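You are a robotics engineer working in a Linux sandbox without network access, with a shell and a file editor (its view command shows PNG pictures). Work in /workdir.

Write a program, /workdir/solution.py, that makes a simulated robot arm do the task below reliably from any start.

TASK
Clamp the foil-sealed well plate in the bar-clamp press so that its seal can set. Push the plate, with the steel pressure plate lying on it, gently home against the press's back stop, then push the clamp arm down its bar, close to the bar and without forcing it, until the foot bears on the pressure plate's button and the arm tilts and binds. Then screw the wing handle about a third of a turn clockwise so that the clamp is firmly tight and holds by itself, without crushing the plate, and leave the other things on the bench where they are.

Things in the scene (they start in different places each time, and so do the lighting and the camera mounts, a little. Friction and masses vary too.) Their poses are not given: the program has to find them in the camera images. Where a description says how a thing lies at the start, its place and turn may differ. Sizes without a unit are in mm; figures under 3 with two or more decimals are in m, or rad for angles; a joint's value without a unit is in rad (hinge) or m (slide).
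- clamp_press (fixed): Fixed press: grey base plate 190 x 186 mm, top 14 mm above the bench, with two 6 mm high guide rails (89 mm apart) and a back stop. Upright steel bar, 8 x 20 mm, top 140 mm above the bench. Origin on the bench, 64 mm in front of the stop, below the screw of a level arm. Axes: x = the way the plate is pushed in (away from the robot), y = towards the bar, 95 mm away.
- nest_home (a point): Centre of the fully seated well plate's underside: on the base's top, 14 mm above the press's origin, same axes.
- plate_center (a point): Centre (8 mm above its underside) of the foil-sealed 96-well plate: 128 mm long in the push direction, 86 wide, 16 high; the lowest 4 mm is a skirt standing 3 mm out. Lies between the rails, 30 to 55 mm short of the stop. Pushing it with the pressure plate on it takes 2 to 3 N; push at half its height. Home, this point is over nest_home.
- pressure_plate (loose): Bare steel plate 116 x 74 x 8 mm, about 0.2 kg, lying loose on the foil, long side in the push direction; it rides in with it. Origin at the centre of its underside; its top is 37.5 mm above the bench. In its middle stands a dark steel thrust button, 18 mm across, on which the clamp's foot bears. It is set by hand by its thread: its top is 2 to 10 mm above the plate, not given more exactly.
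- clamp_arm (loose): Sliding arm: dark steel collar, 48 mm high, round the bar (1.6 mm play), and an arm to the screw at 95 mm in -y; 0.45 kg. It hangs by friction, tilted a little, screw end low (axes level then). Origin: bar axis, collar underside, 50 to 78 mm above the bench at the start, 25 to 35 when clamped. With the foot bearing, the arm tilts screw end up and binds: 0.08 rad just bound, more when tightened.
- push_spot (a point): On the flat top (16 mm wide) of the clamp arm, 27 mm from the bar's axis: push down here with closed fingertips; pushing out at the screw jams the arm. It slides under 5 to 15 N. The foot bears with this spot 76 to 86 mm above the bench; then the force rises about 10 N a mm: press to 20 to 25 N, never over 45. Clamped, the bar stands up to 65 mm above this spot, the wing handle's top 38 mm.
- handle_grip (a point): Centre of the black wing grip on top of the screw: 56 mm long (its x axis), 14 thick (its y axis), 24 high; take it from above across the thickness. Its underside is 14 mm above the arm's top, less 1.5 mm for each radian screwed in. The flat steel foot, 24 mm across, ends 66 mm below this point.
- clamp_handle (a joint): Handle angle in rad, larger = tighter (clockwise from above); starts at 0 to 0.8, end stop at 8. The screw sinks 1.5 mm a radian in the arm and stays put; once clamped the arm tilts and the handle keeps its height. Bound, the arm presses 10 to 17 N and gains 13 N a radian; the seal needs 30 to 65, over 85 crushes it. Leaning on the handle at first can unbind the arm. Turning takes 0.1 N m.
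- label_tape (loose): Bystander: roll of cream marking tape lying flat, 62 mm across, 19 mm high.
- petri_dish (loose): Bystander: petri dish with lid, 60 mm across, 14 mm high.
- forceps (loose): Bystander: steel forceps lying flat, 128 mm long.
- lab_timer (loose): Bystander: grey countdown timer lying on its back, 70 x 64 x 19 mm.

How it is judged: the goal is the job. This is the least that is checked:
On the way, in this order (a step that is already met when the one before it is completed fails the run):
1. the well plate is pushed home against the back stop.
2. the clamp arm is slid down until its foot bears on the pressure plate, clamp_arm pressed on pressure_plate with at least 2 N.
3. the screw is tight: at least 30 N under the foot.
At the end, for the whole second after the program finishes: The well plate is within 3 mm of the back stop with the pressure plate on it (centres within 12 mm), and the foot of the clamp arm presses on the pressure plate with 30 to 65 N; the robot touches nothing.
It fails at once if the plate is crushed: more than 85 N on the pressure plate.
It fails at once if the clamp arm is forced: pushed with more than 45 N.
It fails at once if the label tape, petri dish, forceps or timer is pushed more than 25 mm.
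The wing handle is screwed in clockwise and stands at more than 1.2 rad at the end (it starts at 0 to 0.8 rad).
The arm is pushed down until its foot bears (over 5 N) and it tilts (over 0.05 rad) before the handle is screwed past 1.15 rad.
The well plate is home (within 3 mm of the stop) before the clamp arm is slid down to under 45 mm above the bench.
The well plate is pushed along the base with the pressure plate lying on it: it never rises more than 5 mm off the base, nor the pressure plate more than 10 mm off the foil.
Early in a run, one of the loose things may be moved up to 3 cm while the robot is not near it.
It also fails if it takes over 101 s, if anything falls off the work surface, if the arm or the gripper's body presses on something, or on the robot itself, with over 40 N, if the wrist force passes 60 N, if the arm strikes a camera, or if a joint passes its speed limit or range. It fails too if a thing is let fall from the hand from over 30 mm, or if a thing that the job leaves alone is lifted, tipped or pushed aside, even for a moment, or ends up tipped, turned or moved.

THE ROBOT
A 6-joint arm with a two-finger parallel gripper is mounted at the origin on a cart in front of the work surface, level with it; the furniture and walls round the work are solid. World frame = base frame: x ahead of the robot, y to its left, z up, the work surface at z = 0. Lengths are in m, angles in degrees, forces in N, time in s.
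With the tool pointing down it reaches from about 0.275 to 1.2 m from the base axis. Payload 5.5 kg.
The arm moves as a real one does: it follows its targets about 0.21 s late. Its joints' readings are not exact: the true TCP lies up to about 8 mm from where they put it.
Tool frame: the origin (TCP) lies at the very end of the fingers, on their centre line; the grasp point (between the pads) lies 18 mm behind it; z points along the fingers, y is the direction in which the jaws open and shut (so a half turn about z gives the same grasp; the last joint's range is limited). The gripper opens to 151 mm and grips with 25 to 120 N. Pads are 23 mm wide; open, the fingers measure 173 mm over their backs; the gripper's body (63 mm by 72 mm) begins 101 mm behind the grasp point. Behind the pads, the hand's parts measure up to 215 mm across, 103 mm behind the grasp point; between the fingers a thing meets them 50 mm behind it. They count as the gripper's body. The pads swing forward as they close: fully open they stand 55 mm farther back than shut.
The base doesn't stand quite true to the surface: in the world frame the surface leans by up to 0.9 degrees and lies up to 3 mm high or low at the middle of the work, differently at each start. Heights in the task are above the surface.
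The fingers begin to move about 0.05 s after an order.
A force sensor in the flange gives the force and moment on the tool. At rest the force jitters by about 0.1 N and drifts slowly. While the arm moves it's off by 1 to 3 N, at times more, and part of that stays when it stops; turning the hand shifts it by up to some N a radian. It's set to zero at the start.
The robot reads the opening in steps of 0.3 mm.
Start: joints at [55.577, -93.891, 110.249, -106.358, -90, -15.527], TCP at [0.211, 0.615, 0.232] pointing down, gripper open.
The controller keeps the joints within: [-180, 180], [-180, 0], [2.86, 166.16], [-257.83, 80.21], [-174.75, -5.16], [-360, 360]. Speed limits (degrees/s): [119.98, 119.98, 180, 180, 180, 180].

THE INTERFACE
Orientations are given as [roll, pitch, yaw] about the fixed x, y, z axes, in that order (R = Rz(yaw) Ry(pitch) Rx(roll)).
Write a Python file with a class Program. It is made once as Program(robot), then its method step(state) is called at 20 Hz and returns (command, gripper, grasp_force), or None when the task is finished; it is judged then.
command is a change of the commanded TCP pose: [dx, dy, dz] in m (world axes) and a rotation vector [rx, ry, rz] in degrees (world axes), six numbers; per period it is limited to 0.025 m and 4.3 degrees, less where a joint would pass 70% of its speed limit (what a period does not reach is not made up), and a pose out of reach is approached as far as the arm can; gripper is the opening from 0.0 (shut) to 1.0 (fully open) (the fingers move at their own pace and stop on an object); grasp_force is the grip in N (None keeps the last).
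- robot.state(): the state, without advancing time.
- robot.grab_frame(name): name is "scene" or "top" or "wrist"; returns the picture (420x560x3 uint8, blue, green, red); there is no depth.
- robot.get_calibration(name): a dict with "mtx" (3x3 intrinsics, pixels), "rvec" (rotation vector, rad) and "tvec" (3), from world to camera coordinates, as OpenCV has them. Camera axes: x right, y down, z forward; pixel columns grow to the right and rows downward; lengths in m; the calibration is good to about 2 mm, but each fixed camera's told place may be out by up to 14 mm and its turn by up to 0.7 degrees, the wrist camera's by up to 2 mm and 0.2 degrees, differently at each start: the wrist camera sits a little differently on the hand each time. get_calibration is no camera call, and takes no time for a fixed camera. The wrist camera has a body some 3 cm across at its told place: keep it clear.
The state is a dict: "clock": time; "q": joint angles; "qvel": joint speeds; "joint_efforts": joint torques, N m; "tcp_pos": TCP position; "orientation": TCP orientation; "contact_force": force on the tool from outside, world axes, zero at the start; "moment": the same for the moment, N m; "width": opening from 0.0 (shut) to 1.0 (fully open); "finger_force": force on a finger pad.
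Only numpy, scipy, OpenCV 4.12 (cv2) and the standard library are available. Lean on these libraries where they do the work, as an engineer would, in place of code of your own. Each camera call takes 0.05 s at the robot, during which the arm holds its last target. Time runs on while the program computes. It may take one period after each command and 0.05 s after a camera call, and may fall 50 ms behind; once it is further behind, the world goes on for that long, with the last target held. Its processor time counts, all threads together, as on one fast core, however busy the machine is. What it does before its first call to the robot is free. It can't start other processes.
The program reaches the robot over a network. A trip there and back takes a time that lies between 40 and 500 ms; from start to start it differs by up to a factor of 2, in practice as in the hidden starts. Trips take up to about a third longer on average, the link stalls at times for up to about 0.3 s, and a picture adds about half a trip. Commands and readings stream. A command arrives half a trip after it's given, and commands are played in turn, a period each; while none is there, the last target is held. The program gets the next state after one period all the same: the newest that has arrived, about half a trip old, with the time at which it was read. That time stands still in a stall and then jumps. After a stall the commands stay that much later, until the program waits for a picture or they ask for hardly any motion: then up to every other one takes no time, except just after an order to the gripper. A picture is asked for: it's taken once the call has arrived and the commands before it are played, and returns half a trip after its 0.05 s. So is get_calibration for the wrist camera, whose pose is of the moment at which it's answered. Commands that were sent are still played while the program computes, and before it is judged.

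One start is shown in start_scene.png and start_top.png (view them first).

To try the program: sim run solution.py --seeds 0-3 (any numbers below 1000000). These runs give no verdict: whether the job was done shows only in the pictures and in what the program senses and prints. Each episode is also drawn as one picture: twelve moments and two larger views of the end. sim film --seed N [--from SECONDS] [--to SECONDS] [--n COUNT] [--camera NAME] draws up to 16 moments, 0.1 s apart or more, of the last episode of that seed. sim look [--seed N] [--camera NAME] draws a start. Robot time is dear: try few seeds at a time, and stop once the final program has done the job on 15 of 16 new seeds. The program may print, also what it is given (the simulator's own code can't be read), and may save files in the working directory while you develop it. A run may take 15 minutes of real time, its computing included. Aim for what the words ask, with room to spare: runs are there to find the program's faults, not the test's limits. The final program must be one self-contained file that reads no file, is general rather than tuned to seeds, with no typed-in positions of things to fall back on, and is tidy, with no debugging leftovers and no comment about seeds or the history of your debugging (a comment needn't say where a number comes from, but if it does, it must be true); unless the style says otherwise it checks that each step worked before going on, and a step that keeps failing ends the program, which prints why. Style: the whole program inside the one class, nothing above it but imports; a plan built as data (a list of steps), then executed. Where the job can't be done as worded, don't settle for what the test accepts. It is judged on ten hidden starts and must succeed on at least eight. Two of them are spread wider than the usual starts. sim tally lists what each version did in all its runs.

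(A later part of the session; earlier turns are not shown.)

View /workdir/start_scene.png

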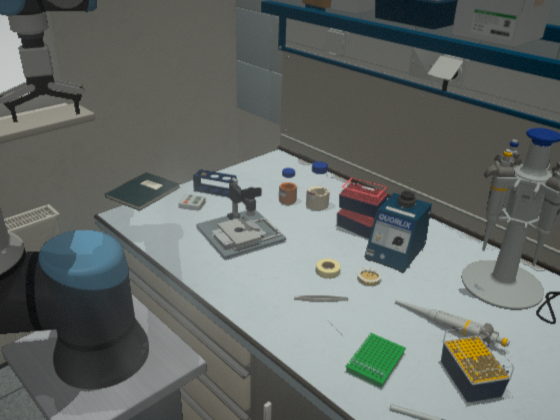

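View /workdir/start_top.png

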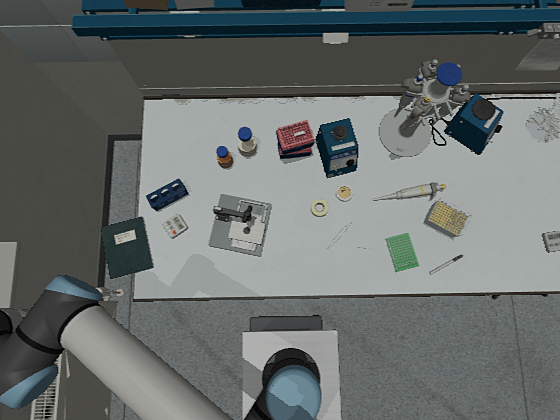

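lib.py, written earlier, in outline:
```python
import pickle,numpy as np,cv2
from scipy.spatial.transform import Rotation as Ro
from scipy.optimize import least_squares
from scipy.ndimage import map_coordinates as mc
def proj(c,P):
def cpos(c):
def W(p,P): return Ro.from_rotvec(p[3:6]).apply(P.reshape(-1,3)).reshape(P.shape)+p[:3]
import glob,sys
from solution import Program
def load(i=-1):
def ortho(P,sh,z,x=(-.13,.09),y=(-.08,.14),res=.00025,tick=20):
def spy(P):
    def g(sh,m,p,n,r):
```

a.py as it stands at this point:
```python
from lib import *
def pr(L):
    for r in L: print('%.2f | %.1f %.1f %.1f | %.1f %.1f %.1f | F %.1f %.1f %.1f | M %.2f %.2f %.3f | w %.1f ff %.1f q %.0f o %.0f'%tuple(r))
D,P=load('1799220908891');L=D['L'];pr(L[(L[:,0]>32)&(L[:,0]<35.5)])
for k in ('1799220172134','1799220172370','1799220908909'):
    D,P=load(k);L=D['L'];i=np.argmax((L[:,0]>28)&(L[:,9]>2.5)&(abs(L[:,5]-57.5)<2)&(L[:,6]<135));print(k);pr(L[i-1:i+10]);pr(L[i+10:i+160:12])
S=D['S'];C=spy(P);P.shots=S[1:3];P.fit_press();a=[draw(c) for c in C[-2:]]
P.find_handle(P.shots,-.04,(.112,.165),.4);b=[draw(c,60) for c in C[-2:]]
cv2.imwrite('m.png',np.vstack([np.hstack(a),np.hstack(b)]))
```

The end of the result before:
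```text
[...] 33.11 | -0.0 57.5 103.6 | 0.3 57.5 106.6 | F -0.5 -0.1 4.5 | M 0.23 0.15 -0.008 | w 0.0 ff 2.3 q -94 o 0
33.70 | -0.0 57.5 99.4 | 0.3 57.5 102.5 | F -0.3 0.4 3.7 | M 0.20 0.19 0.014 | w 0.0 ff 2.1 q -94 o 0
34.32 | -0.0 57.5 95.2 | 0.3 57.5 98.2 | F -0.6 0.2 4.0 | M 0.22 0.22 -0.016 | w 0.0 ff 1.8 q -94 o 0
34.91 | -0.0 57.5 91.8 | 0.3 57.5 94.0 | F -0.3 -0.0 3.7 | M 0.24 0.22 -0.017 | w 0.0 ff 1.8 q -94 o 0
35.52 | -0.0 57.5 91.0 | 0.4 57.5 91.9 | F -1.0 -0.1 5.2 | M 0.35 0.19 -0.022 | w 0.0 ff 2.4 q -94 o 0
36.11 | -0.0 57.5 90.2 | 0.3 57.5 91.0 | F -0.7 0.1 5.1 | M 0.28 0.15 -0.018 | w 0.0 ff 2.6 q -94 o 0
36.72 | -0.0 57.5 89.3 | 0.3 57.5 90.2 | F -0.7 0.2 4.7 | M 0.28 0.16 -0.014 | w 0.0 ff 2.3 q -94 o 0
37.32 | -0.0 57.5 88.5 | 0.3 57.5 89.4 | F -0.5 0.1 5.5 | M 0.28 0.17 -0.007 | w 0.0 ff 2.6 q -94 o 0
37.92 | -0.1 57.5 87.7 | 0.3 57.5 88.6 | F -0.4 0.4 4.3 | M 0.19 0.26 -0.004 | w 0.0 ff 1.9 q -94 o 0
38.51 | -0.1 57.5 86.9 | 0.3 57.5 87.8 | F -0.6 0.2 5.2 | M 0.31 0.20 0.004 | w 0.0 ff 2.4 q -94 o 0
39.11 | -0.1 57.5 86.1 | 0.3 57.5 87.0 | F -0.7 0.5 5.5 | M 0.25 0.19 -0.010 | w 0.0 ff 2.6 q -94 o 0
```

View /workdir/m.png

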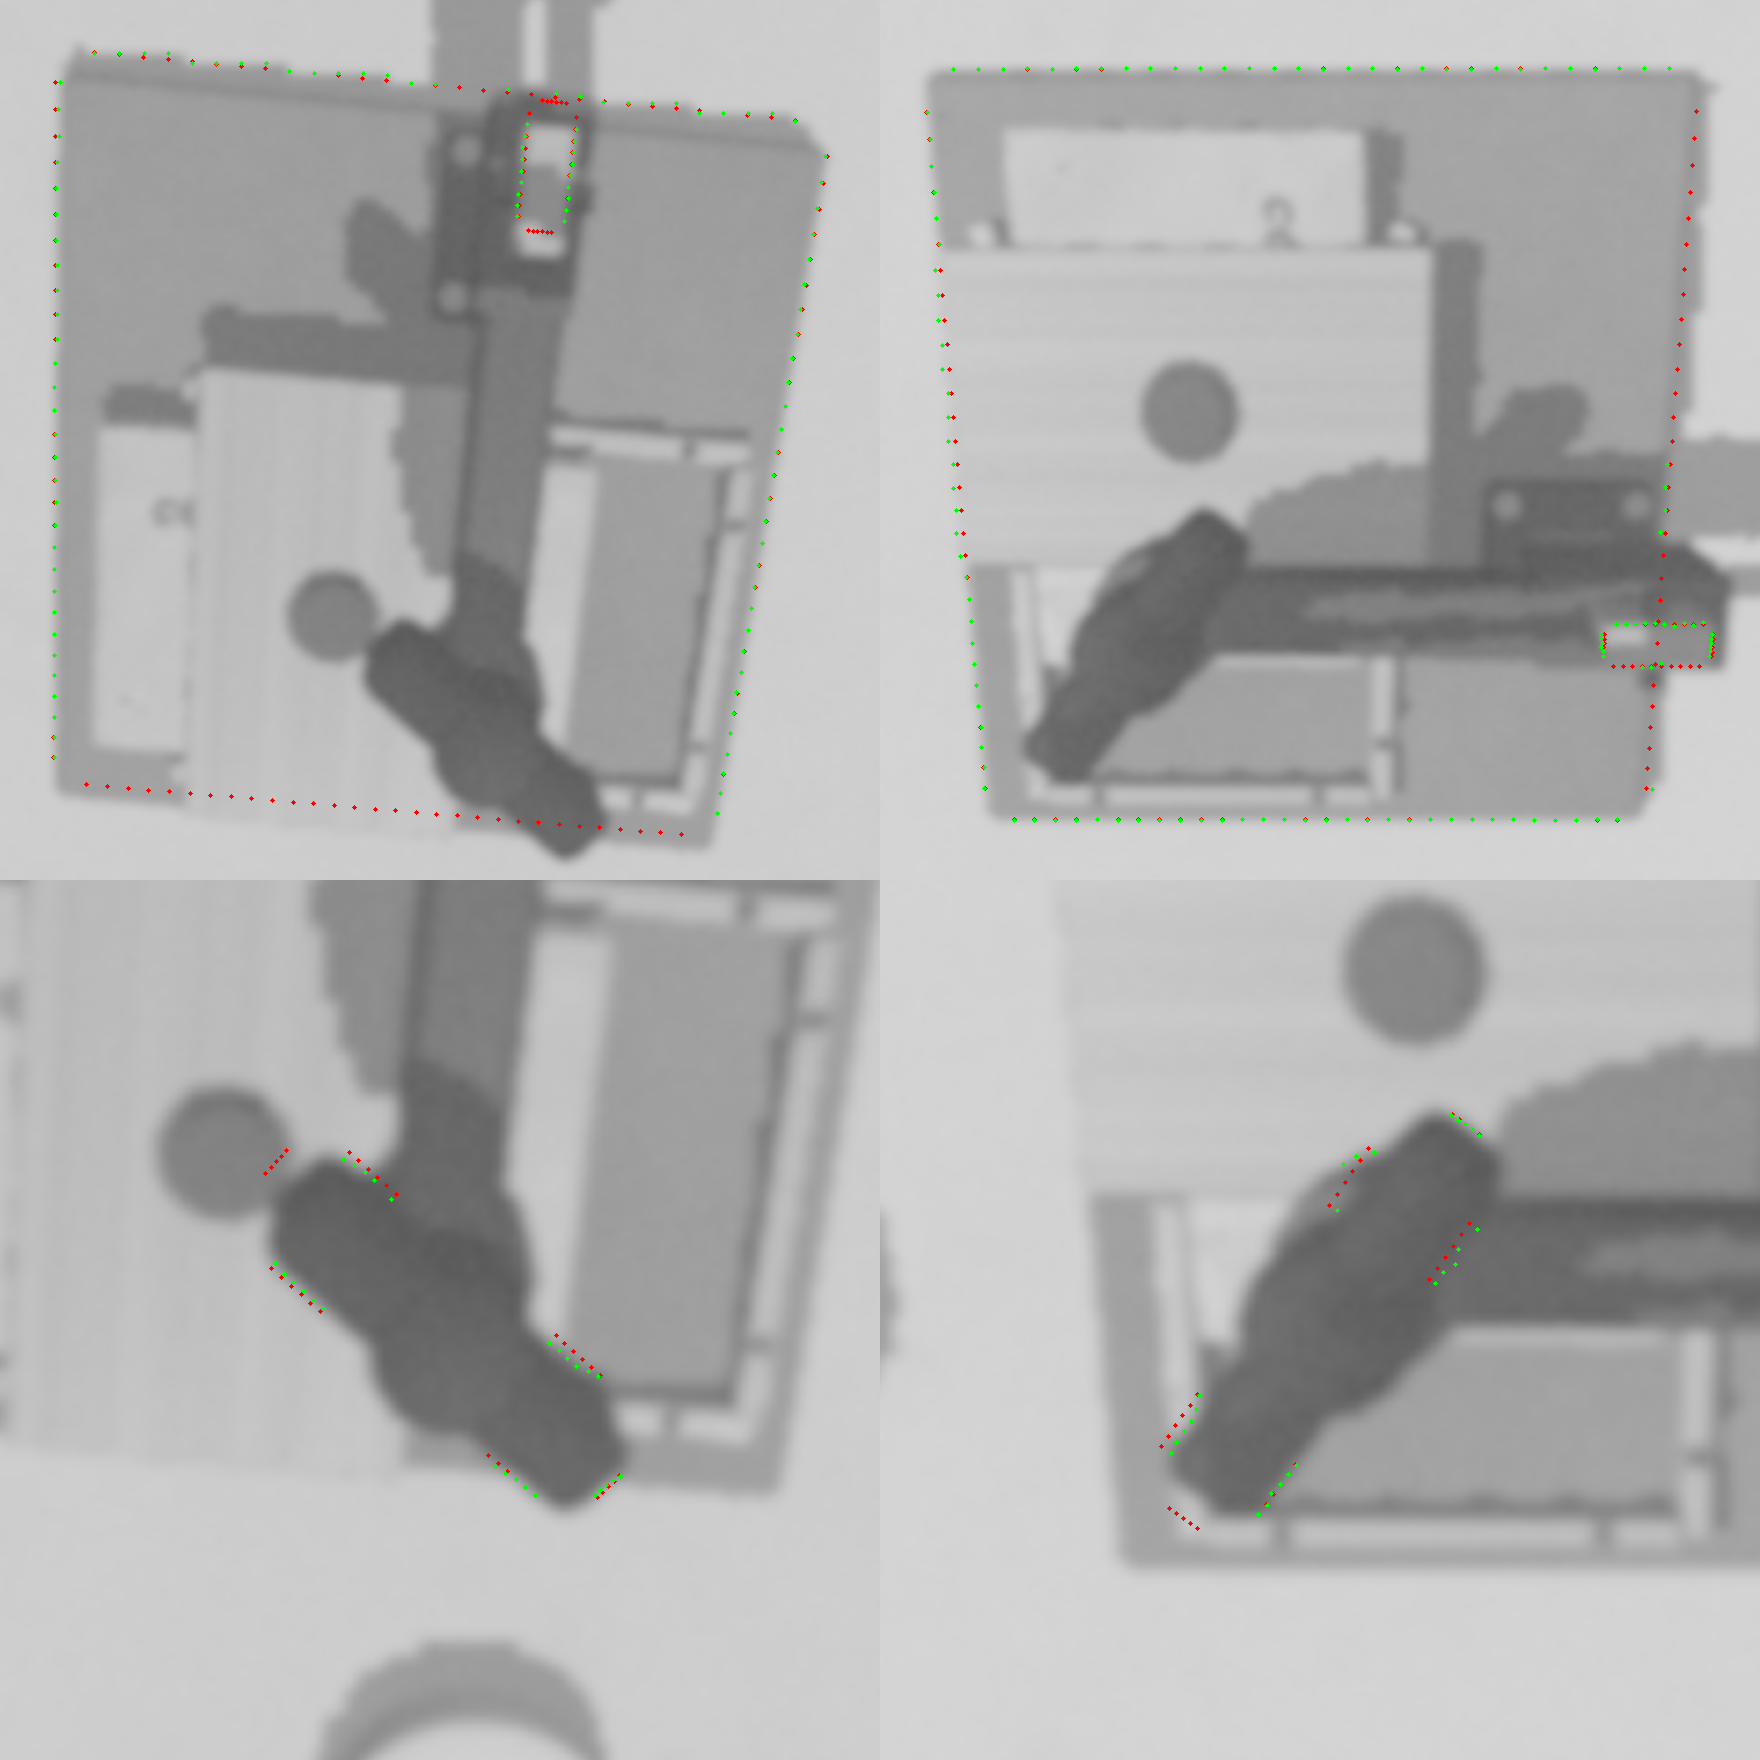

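```bash
cd /workdir; mkdir -p old; cp d/run_* old/; cat > early.py <<'E'

_C=Program
class Program(_C):
    def __init__(s,r):
        super().__init__(r); s.plan=[(a,b,1) for a,b,c in s.plan[:2]]
    def require(s,c,w):
        if not c: print('!!',w)
E
cat solution.py devtail.py early.py > dev.py; sim run dev.py --seeds 200,201,203,204,205,207,100,102,300-311 | grep -E "^seed.*ran|Press|Button|!!|log|fit 8|fit 9" | cut -c1-150
cat > a.py <<'E'
from lib import *
acc=[];acc2=[]
for i in range(1,7):
    D,P=load(i);S=D['S'];P.shots=S[1:3];P.fit_press()
    acc.append(np.hstack([ortho(P,S[k],.020,x=(-.03,.085),y=(-.07,.13),res=.0002,tick=10) for k in (1,2)]).astype('f4'))
    acc2.append(np.hstack([ortho(P,S[k],.022,x=(-.03,.085),y=(-.07,.13),res=.0002,tick=10) for k in (3,-1)]).astype('f4'))
cv2.imwrite('m.png',np.vstack([np.mean(acc,0),np.mean(acc2,0)]).astype('u1'))
E
python3 a.py
```

View /workdir/m.png

```text
seed 200: ran (10.84 s, 0.71 s of it while the program computed)
    Press near [0.569 0.171], match 0.73.
       fit 8.45 [574.9, 176.3, -3.0, -1.3, 1.2, -160.1, -0.5, -0.1, 0.0, 0.1, -0.6, -0.2] 0.89
       fit 8.45 [574.8, 176.4, -3.1, -3.5, -7.4, -160.2, -0.5, 0.1, 0.1, 0.6, -0.6, -0.2] 0.9
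       fit 8.45 [0.2, -2.0, 132.3, 117.5] 0.94
    Button at x -40, y 0 mm; handle 132 mm high at 0.12 rad.
    log 1799221065110
seed 201: ran (11.24 s, 0.63 s of it while the program computed)
    Press near [0.53  0.091], match 0.71.
       fit 8.8917 [529.1, 81.1, -5.8, 0.9, 2.3, 42.9, 0.4, 0.2, 0.2, -0.1, 0.4, 0.1] 0.89
       fit 8.8917 [529.1, 81.1, -6.0, 10.0, -1.3, 42.5, 0.1, 0.7, 0.3, 0.9, 0.9, 0.3] 0.91
       fit 8.8917 [0.2, -1.8, 139.3, 76.4] 0.93
    Button at x -39, y 1 mm; handle 139 mm high at 0.08 rad.
    log 1799221065112
seed 203: ran (11.36 s, 0.68 s of it while the program computed)
    Press near [0.599 0.126], match 0.53.
       fit 9.0 [598.6, 99.0, -1.5, 0.3, -0.1, -137.8, 0.6, -0.1, -0.0, 0.0, 0.5, 0.1] 0.75
       fit 9.0 [598.6, 99.2, -1.9, -6.6, -6.0, -137.9, 0.0, 0.0, 0.0, -0.0, 1.0, 0.4] 0.74
       fit 9.0 [0.6, -0.8, 125.6, 392.3] 0.78
    Button at x -46, y 1 mm; handle 126 mm high at 0.39 rad.
    log 1799221065110
seed 204: ran (10.3 s, 0.65 s of it while the program computed)
    Press near [0.512 0.144], match 0.60.
       fit 8.0833 [500.1, 149.9, -0.7, 4.3, 2.3, -137.3, -0.1, 0.5, 0.2, -0.4, -0.2, -0.1] 0.71
       fit 8.0833 [500.0, 150.2, -1.3, 5.9, 1.5, -137.6, -0.3, 0.6, 0.2, -0.5, -0.3, -0.1] 0.75
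       fit 8.0833 [0.2, -1.5, 123.7, 425.5] 0.93
    Button at x -52, y 0 mm; handle 124 mm high at 0.43 rad.
    log 1799221065110
seed 205: ran (11.41 s, 0.66 s of it while the program computed)
    Press near [0.524 0.024], match 0.62.
       fit 9.1 [517.0, 19.9, -3.3, -1.8, 3.0, -157.9, -0.3, -0.8, -0.3, 1.0, -0.5, -0.1] 0.87
       fit 9.1 [517.1, 19.9, -3.6, 2.0, -1.1, -157.8, -0.3, -0.8, -0.3, 1.2, -0.4, -0.1] 0.88
       fit 9.1 [0.3, -1.9, 142.3, 358.1] 0.96
    Button at x -44, y 0 mm; handle 142 mm high at 0.36 rad.
    log 1799221076949
seed 207: ran (11.14 s, 0.64 s of it while the program computed)
    Press near [ 0.596 -0.011], match 0.67.
       fit 8.975 [604.6, -10.7, -1.0, -4.5, 2.6, 34.6, -1.1, -1.4, -0.5, 1.7, -1.4, -0.4] 0.62
       fit 8.975 [604.8, -11.8, -1.3, 0.1, 15.4, 35.7, -0.9, -1.3, -0.5, 2.0, -1.7, -0.5] 0.66
       fit 8.975 [0.6, -3.2, 119.1, -10.3] 0.68
    Button at x -37, y 0 mm; handle 119 mm high at -0.01 rad.
    log 1799221077072
seed 100: ran (10.16 s, 0.68 s of it while the program computed)
    Press near [0.526 0.187], match 0.64.
    Button at x -31, y 1 mm; handle 134 mm high at 0.80 rad.
    log 1799221077258
seed 102: ran (10.67 s, 0.68 s of it while the program computed)
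    Press near [0.599 0.156], match 0.63.
       fit 8.45 [582.4, 142.0, -6.0, 3.4, -2.8, -103.1, 0.4, -0.5, -0.1, 0.6, 0.7, 0.2] 0.85
       fit 8.45 [582.6, 142.1, -6.1, 7.9, 2.8, -103.0, 0.1, -0.2, 0.0, 1.4, 1.2, 0.4] 0.88
       fit 8.45 [0.6, -1.7, 143.2, 731.7] 0.81
    Button at x -37, y 1 mm; handle 143 mm high at 0.73 rad.
    log 1799221078166
seed 300: ran (10.82 s, 0.69 s of it while the program computed)
    Press near [0.494 0.039], match 0.68.
       fit 8.55 [497.1, 36.8, -3.5, -2.4, 0.8, -126.4, 1.4, 0.2, 0.1, -0.3, 1.5, 0.4] 0.9
       fit 8.55 [497.1, 36.9, -3.5, 2.9, 1.0, -126.1, 1.0, 1.2, 0.5, 2.0, 2.3, 0.8] 0.88
       fit 8.55 [0.4, -1.6, 128.9, 420.3] 0.79
    Button at x -37, y 1 mm; handle 129 mm high at 0.42 rad.
    log 1799221090705
seed 301: ran (10.08 s, 0.75 s of it while the program computed)
    Press near [0.611 0.335], match 0.55.
    !! the press's outline does not fit the pictures
    !! the press's outline does not fit the pictures
    !! the handle's outline does not fit the pictures
    Button at x -21, y 9 mm; handle 131 mm high at 1.58 rad.
    log 1799221090919
seed 302: ran (11.11 s, 0.7 s of it while the program computed)
    Press near [0.615 0.053], match 0.72.
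       fit 8.9583 [600.7, 56.6, -2.8, 0.2, 2.1, 25.1, 0.6, 1.2, 0.5, -1.4, 0.7, 0.1] 0.76
       fit 8.9583 [600.7, 56.7, -2.9, 4.0, -4.4, 24.9, 0.3, 1.8, 0.7, -0.0, 1.4, 0.4] 0.79
       fit 8.9583 [0.1, -1.3, 132.6, 220.7] 0.94
    Button at x -49, y 0 mm; handle 133 mm high at 0.22 rad.
    log 1799221091642
seed 303: ran (11.27 s, 0.65 s of it while the program computed)
    Press near [ 0.593 -0.039], match 0.67.
       fit 9.1417 [576.9, -37.2, -4.8, -1.0, 1.6, -114.2, 1.1, -0.9, -0.3, 1.2, 1.2, 0.3] 0.85
       fit 9.1417 [577.1, -37.2, -4.8, -0.2, 8.6, -114.3, 1.0, -0.6, -0.2, 1.9, 1.3, 0.3] 0.86
       fit 9.1417 [0.3, -1.5, 141.2, 202.1] 0.96
    Button at x -35, y 0 mm; handle 141 mm high at 0.20 rad.
    log 1799221092171
seed 304: ran (11.22 s, 0.68 s of it while the program computed)
    Press near [0.47  0.054], match 0.64.
       fit 8.9417 [472.6, 36.7, -2.8, 0.3, 0.9, -129.1, -0.2, -0.7, -0.2, 0.8, -0.1, -0.0] 0.73
       fit 8.9417 [473.1, 36.7, -3.9, 10.4, 9.6, -128.6, -0.6, -1.1, -0.4, 0.2, 0.3, 0.2] 0.75
       fit 8.9417 [0.4, -1.5, 140.9, 435.4] 0.94
    Button at x -48, y 0 mm; handle 141 mm high at 0.44 rad.
    log 1799221109153
seed 305: ran (11.7 s, 0.62 s of it while the program computed)
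    Press near [0.57  0.014], match 0.71.
       fit 9.1333 [570.5, -5.2, -7.1, 3.3, 5.2, 23.5, 0.5, 0.1, 0.1, 0.2, 0.5, 0.1] 0.78
       fit 9.1333 [570.5, -5.2, -7.5, 13.6, 5.6, 23.4, 0.6, 0.6, 0.3, 1.5, 0.3, 0.1] 0.78
       fit 9.1333 [0.2, -1.7, 124.3, 331.6] 0.87
    Button at x -51, y 0 mm; handle 124 mm high at 0.33 rad.
    log 1799221109352
seed 306: ran (11.52 s, 0.63 s of it while the program computed)
    Press near [0.493 0.053], match 0.66.
       fit 9.1667 [488.2, 44.8, -1.0, 6.0, 2.3, 176.4, 1.2, 0.4, 0.2, -0.2, 1.4, 0.4] 0.89
       fit 9.1667 [488.3, 44.9, -1.2, 16.4, 7.7, 176.5, 0.7, 1.1, 0.4, 1.4, 2.3, 0.8] 0.88
       fit 9.1667 [0.3, -1.6, 133.8, 289.7] 0.79
    Button at x -32, y 1 mm; handle 134 mm high at 0.29 rad.
    log 1799221111626
seed 307: ran (10.97 s, 0.72 s of it while the program computed)
    Press near [0.626 0.181], match 0.67.
       fit 8.6833 [615.9, 159.2, -3.3, -3.4, 5.9, 202.2, 1.2, -0.9, -0.3, 1.2, 1.3, 0.3] 0.77
       fit 8.6833 [616.3, 159.2, -4.4, 8.4, 13.6, 202.7, 0.9, -1.0, -0.3, 1.5, 1.9, 0.5] 0.77
       fit 8.6833 [0.0, -2.1, 143.1, 447.8] 0.72
    Button at x -46, y 0 mm; handle 143 mm high at 0.45 rad.
    log 1799221113778
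seed 308: ran (11.52 s, 0.62 s of it while the program computed)
    Press near [0.54  0.026], match 0.72.
       fit 9.175 [545.5, 24.9, -4.5, -3.2, 1.9, 0.1, -0.9, -1.4, -0.5, 1.7, -1.1, -0.3] 0.74
       fit 9.175 [545.6, 25.0, -4.8, -1.2, -3.2, 0.0, -1.2, -1.1, -0.3, 2.5, -0.4, 0.0] 0.77
       fit 9.175 [0.4, -1.6, 131.6, 105.2] 0.99
    Button at x -46, y 0 mm; handle 132 mm high at 0.11 rad.
    log 1799221126983
seed 309: ran (10.64 s, 0.66 s of it while the program computed)
    Press near [0.506 0.022], match 0.73.
       fit 8.4583 [482.5, 27.9, -5.2, 1.4, 4.2, 54.5, -0.0, -0.3, -0.0, 0.5, -0.0, -0.0] 0.75
       fit 8.4583 [482.7, 27.9, -5.8, 11.0, 6.3, 54.5, -0.4, 0.0, 0.1, 1.3, 0.7, 0.3] 0.77
       fit 8.4583 [0.2, -2.0, 121.3, 452.0] 0.91
    Button at x -46, y 0 mm; handle 121 mm high at 0.45 rad.
    log 1799221128018
seed 310: ran (11.22 s, 0.66 s of it while the program computed)
    Press near [0.581 0.07 ], match 0.69.
       fit 8.9667 [569.4, 65.7, -5.9, -4.6, 8.2, 88.2, 0.4, -0.4, -0.1, 0.7, 0.2, 0.0] 0.71
       fit 8.9667 [569.7, 65.6, -6.3, -9.9, 12.4, 89.1, -0.3, -0.3, 0.0, 1.6, 1.4, 0.6] 0.74
       fit 8.9667 [0.5, -1.6, 132.7, 753.9] 0.88
    Button at x -45, y 0 mm; handle 133 mm high at 0.75 rad.
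    log 1799221131053
seed 311: ran (10.73 s, 0.65 s of it while the program computed)
    Press near [0.515 0.187], match 0.70.
       fit 8.3917 [501.4, 170.6, -4.8, -4.4, 2.8, 97.0, 0.1, -0.6, -0.2, 0.8, -0.0, -0.0] 0.78
       fit 8.3917 [501.4, 170.8, -5.0, -5.6, 3.7, 96.9, -0.1, -0.1, 0.0, 1.7, 0.2, 0.1] 0.8
       fit 8.3917 [0.3, -1.3, 129.0, 43.9] 0.97
    Button at x -48, y 1 mm; handle 129 mm high at 0.04 rad.
    log 1799221133641
```

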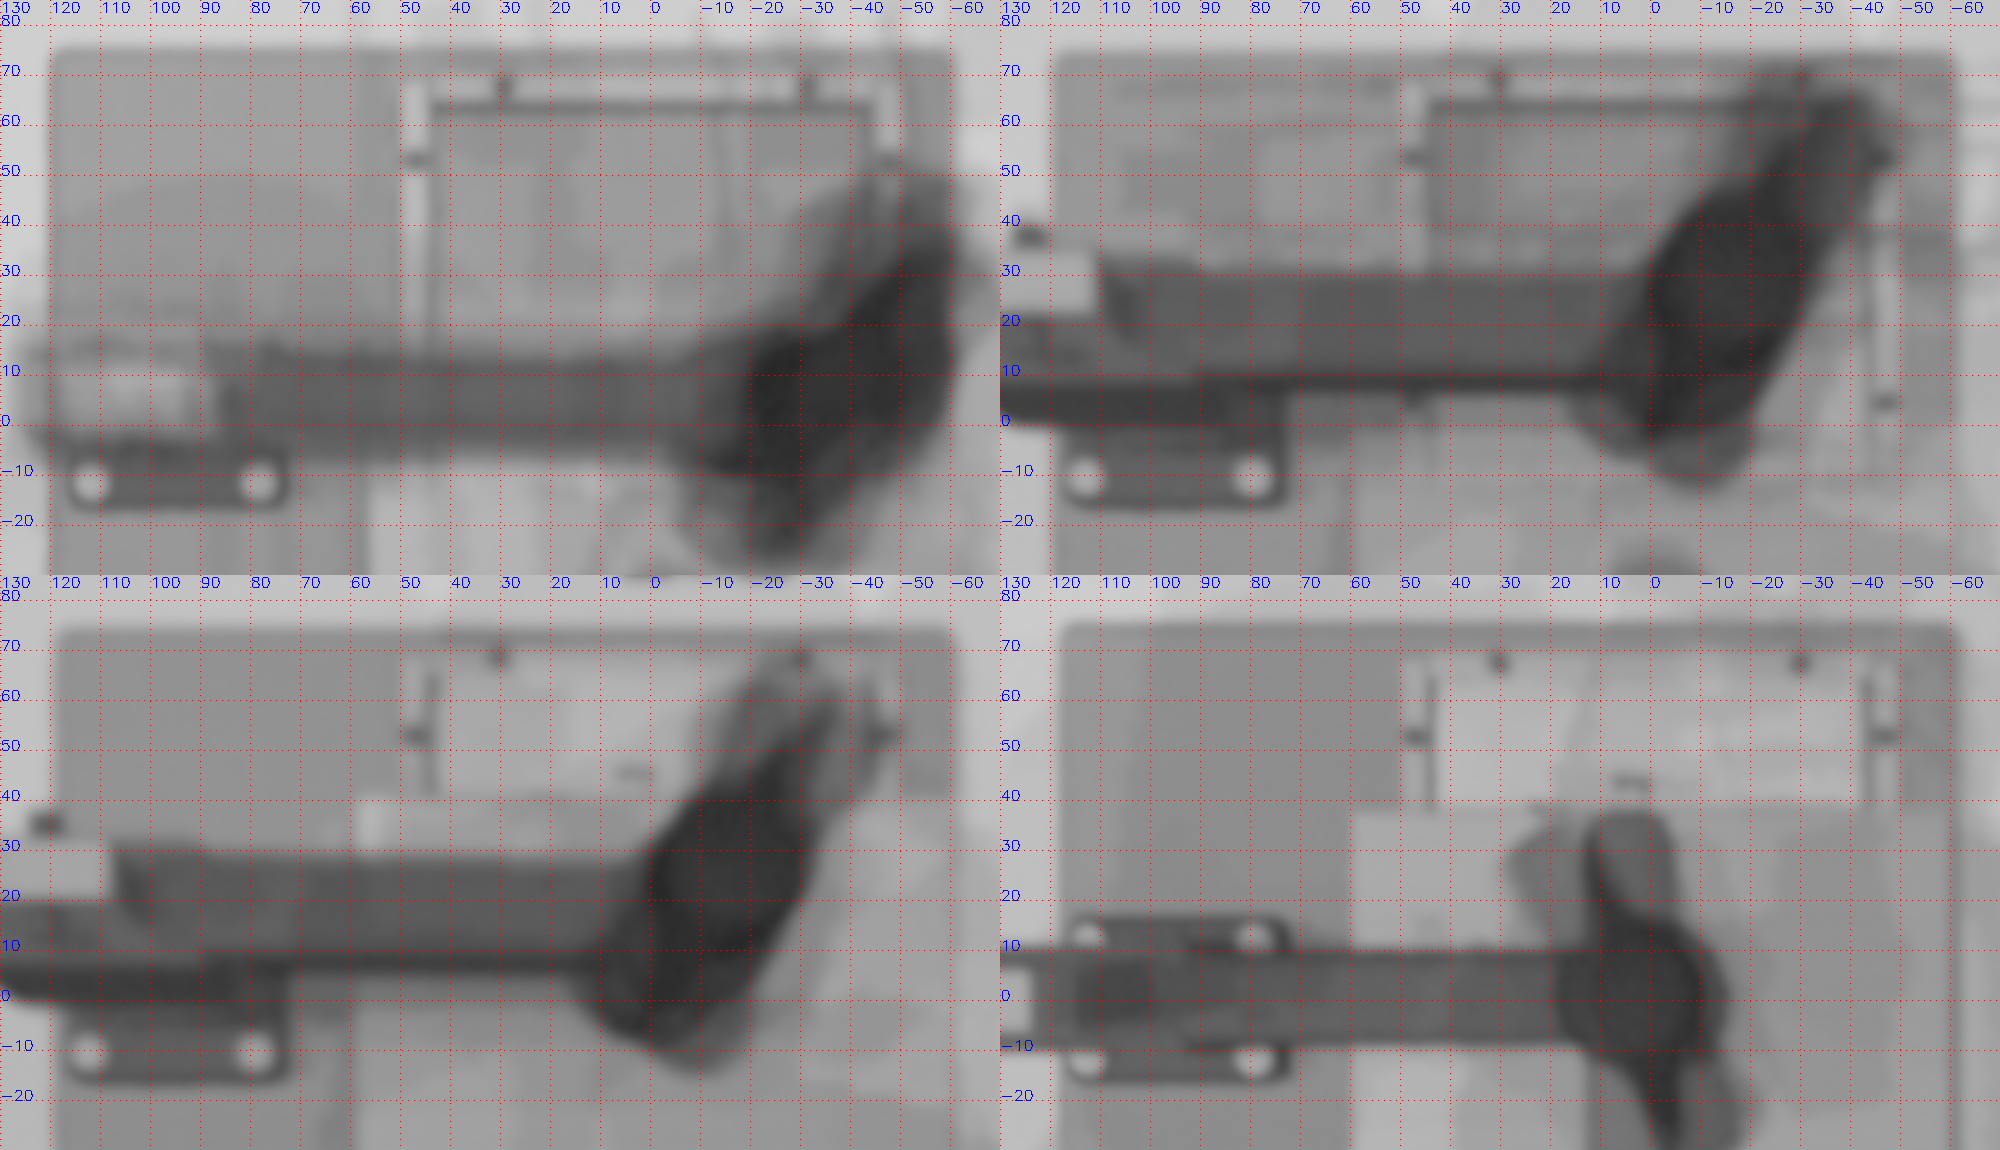

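```bash
cd /workdir; cat > a.py <<'E'
from lib import *
ims=[]
for i,f in enumerate(sorted(glob.glob('d/run_*'))):
    D,P=load(i);S=D['S'];p,sc=P.match_press(S[0]);print(i,f,round(sc,2),(p-D['press'])[[0,1,5]])
    if sc<.665:
        P.press=np.zeros(6);a=ortho(P,S[0],.014,x=(.33,.83),y=(-.2,.5),res=.0012,tick=100)[:410,:580];ims.append(a)
ims+=[ims[0]*0]*(9-len(ims))
cv2.imwrite('m.png',np.vstack([np.hstack(ims[i:i+3]) for i in (0,3,6)]))
E
python3 a.py
```

View /workdir/m.png

```text
0 d/run_1799219509091.pkl 0.72 [ 0.0121 -0.0003  0.0338]
1 d/run_1799219695901.pkl 0.72 [0.0129 0.0027 0.0355]
2 d/run_1799219967806.pkl 0.7 [-0.0082  0.0163  0.0564]
3 d/run_1799220172134.pkl 0.71 [ 0.0007 -0.0087  0.0305]
4 d/run_1799220172166.pkl 0.73 [-0.0088  0.0029  0.07  ]
5 d/run_1799220172240.pkl 0.7 [0.0161 0.0076 0.0684]
6 d/run_1799220172370.pkl 0.73 [-0.0023  0.0035  0.0401]
7 d/run_1799220908891.pkl 0.7 [ 0.012  -0.002   0.0464]
8 d/run_1799220908909.pkl 0.66 [-0.0118  0.0005  0.0866]
9 d/run_1799221065110.pkl 0.73 [-0.0059 -0.0055  0.0903]
10 d/run_1799221065112.pkl 0.71 [0.0008 0.0125 0.0971]
11 d/run_1799221076949.pkl 0.62 [0.0017 0.003  0.0182]
12 d/run_1799221077072.pkl 0.66 [-0.0119 -0.0026  0.1039]
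13 d/run_1799221077258.pkl 0.64 [-0.0071 -0.0167  0.0232]
14 d/run_1799221078166.pkl 0.63 [0.0134 0.0138 0.0332]
15 d/run_1799221090705.pkl 0.68 [-0.0061  0.005   0.0563]
16 d/run_1799221090919.pkl 0.55 [ 0.0002 -0.0092  0.0591]
17 d/run_1799221091642.pkl 0.72 [ 0.0143 -0.0034  0.0449]
18 d/run_1799221092171.pkl 0.67 [0.0129 0.0011 0.0445]
19 d/run_1799221109153.pkl 0.65 [-0.0032  0.0171  0.0588]
20 d/run_1799221109352.pkl 0.72 [-0.0005  0.0194  0.0464]
21 d/run_1799221111626.pkl 0.67 [0.0044 0.0113 0.033 ]
22 d/run_1799221113778.pkl 0.67 [0.0071 0.0246 0.0766]
23 d/run_1799221126983.pkl 0.72 [-0.0116 -0.0017  0.0698]
24 d/run_1799221128018.pkl 0.73 [ 0.0202 -0.0062  0.0851]
25 d/run_1799221131053.pkl 0.69 [0.0111 0.007  0.0505]
26 d/run_1799221133641.pkl 0.7 [0.0105 0.0158 0.0427]
```

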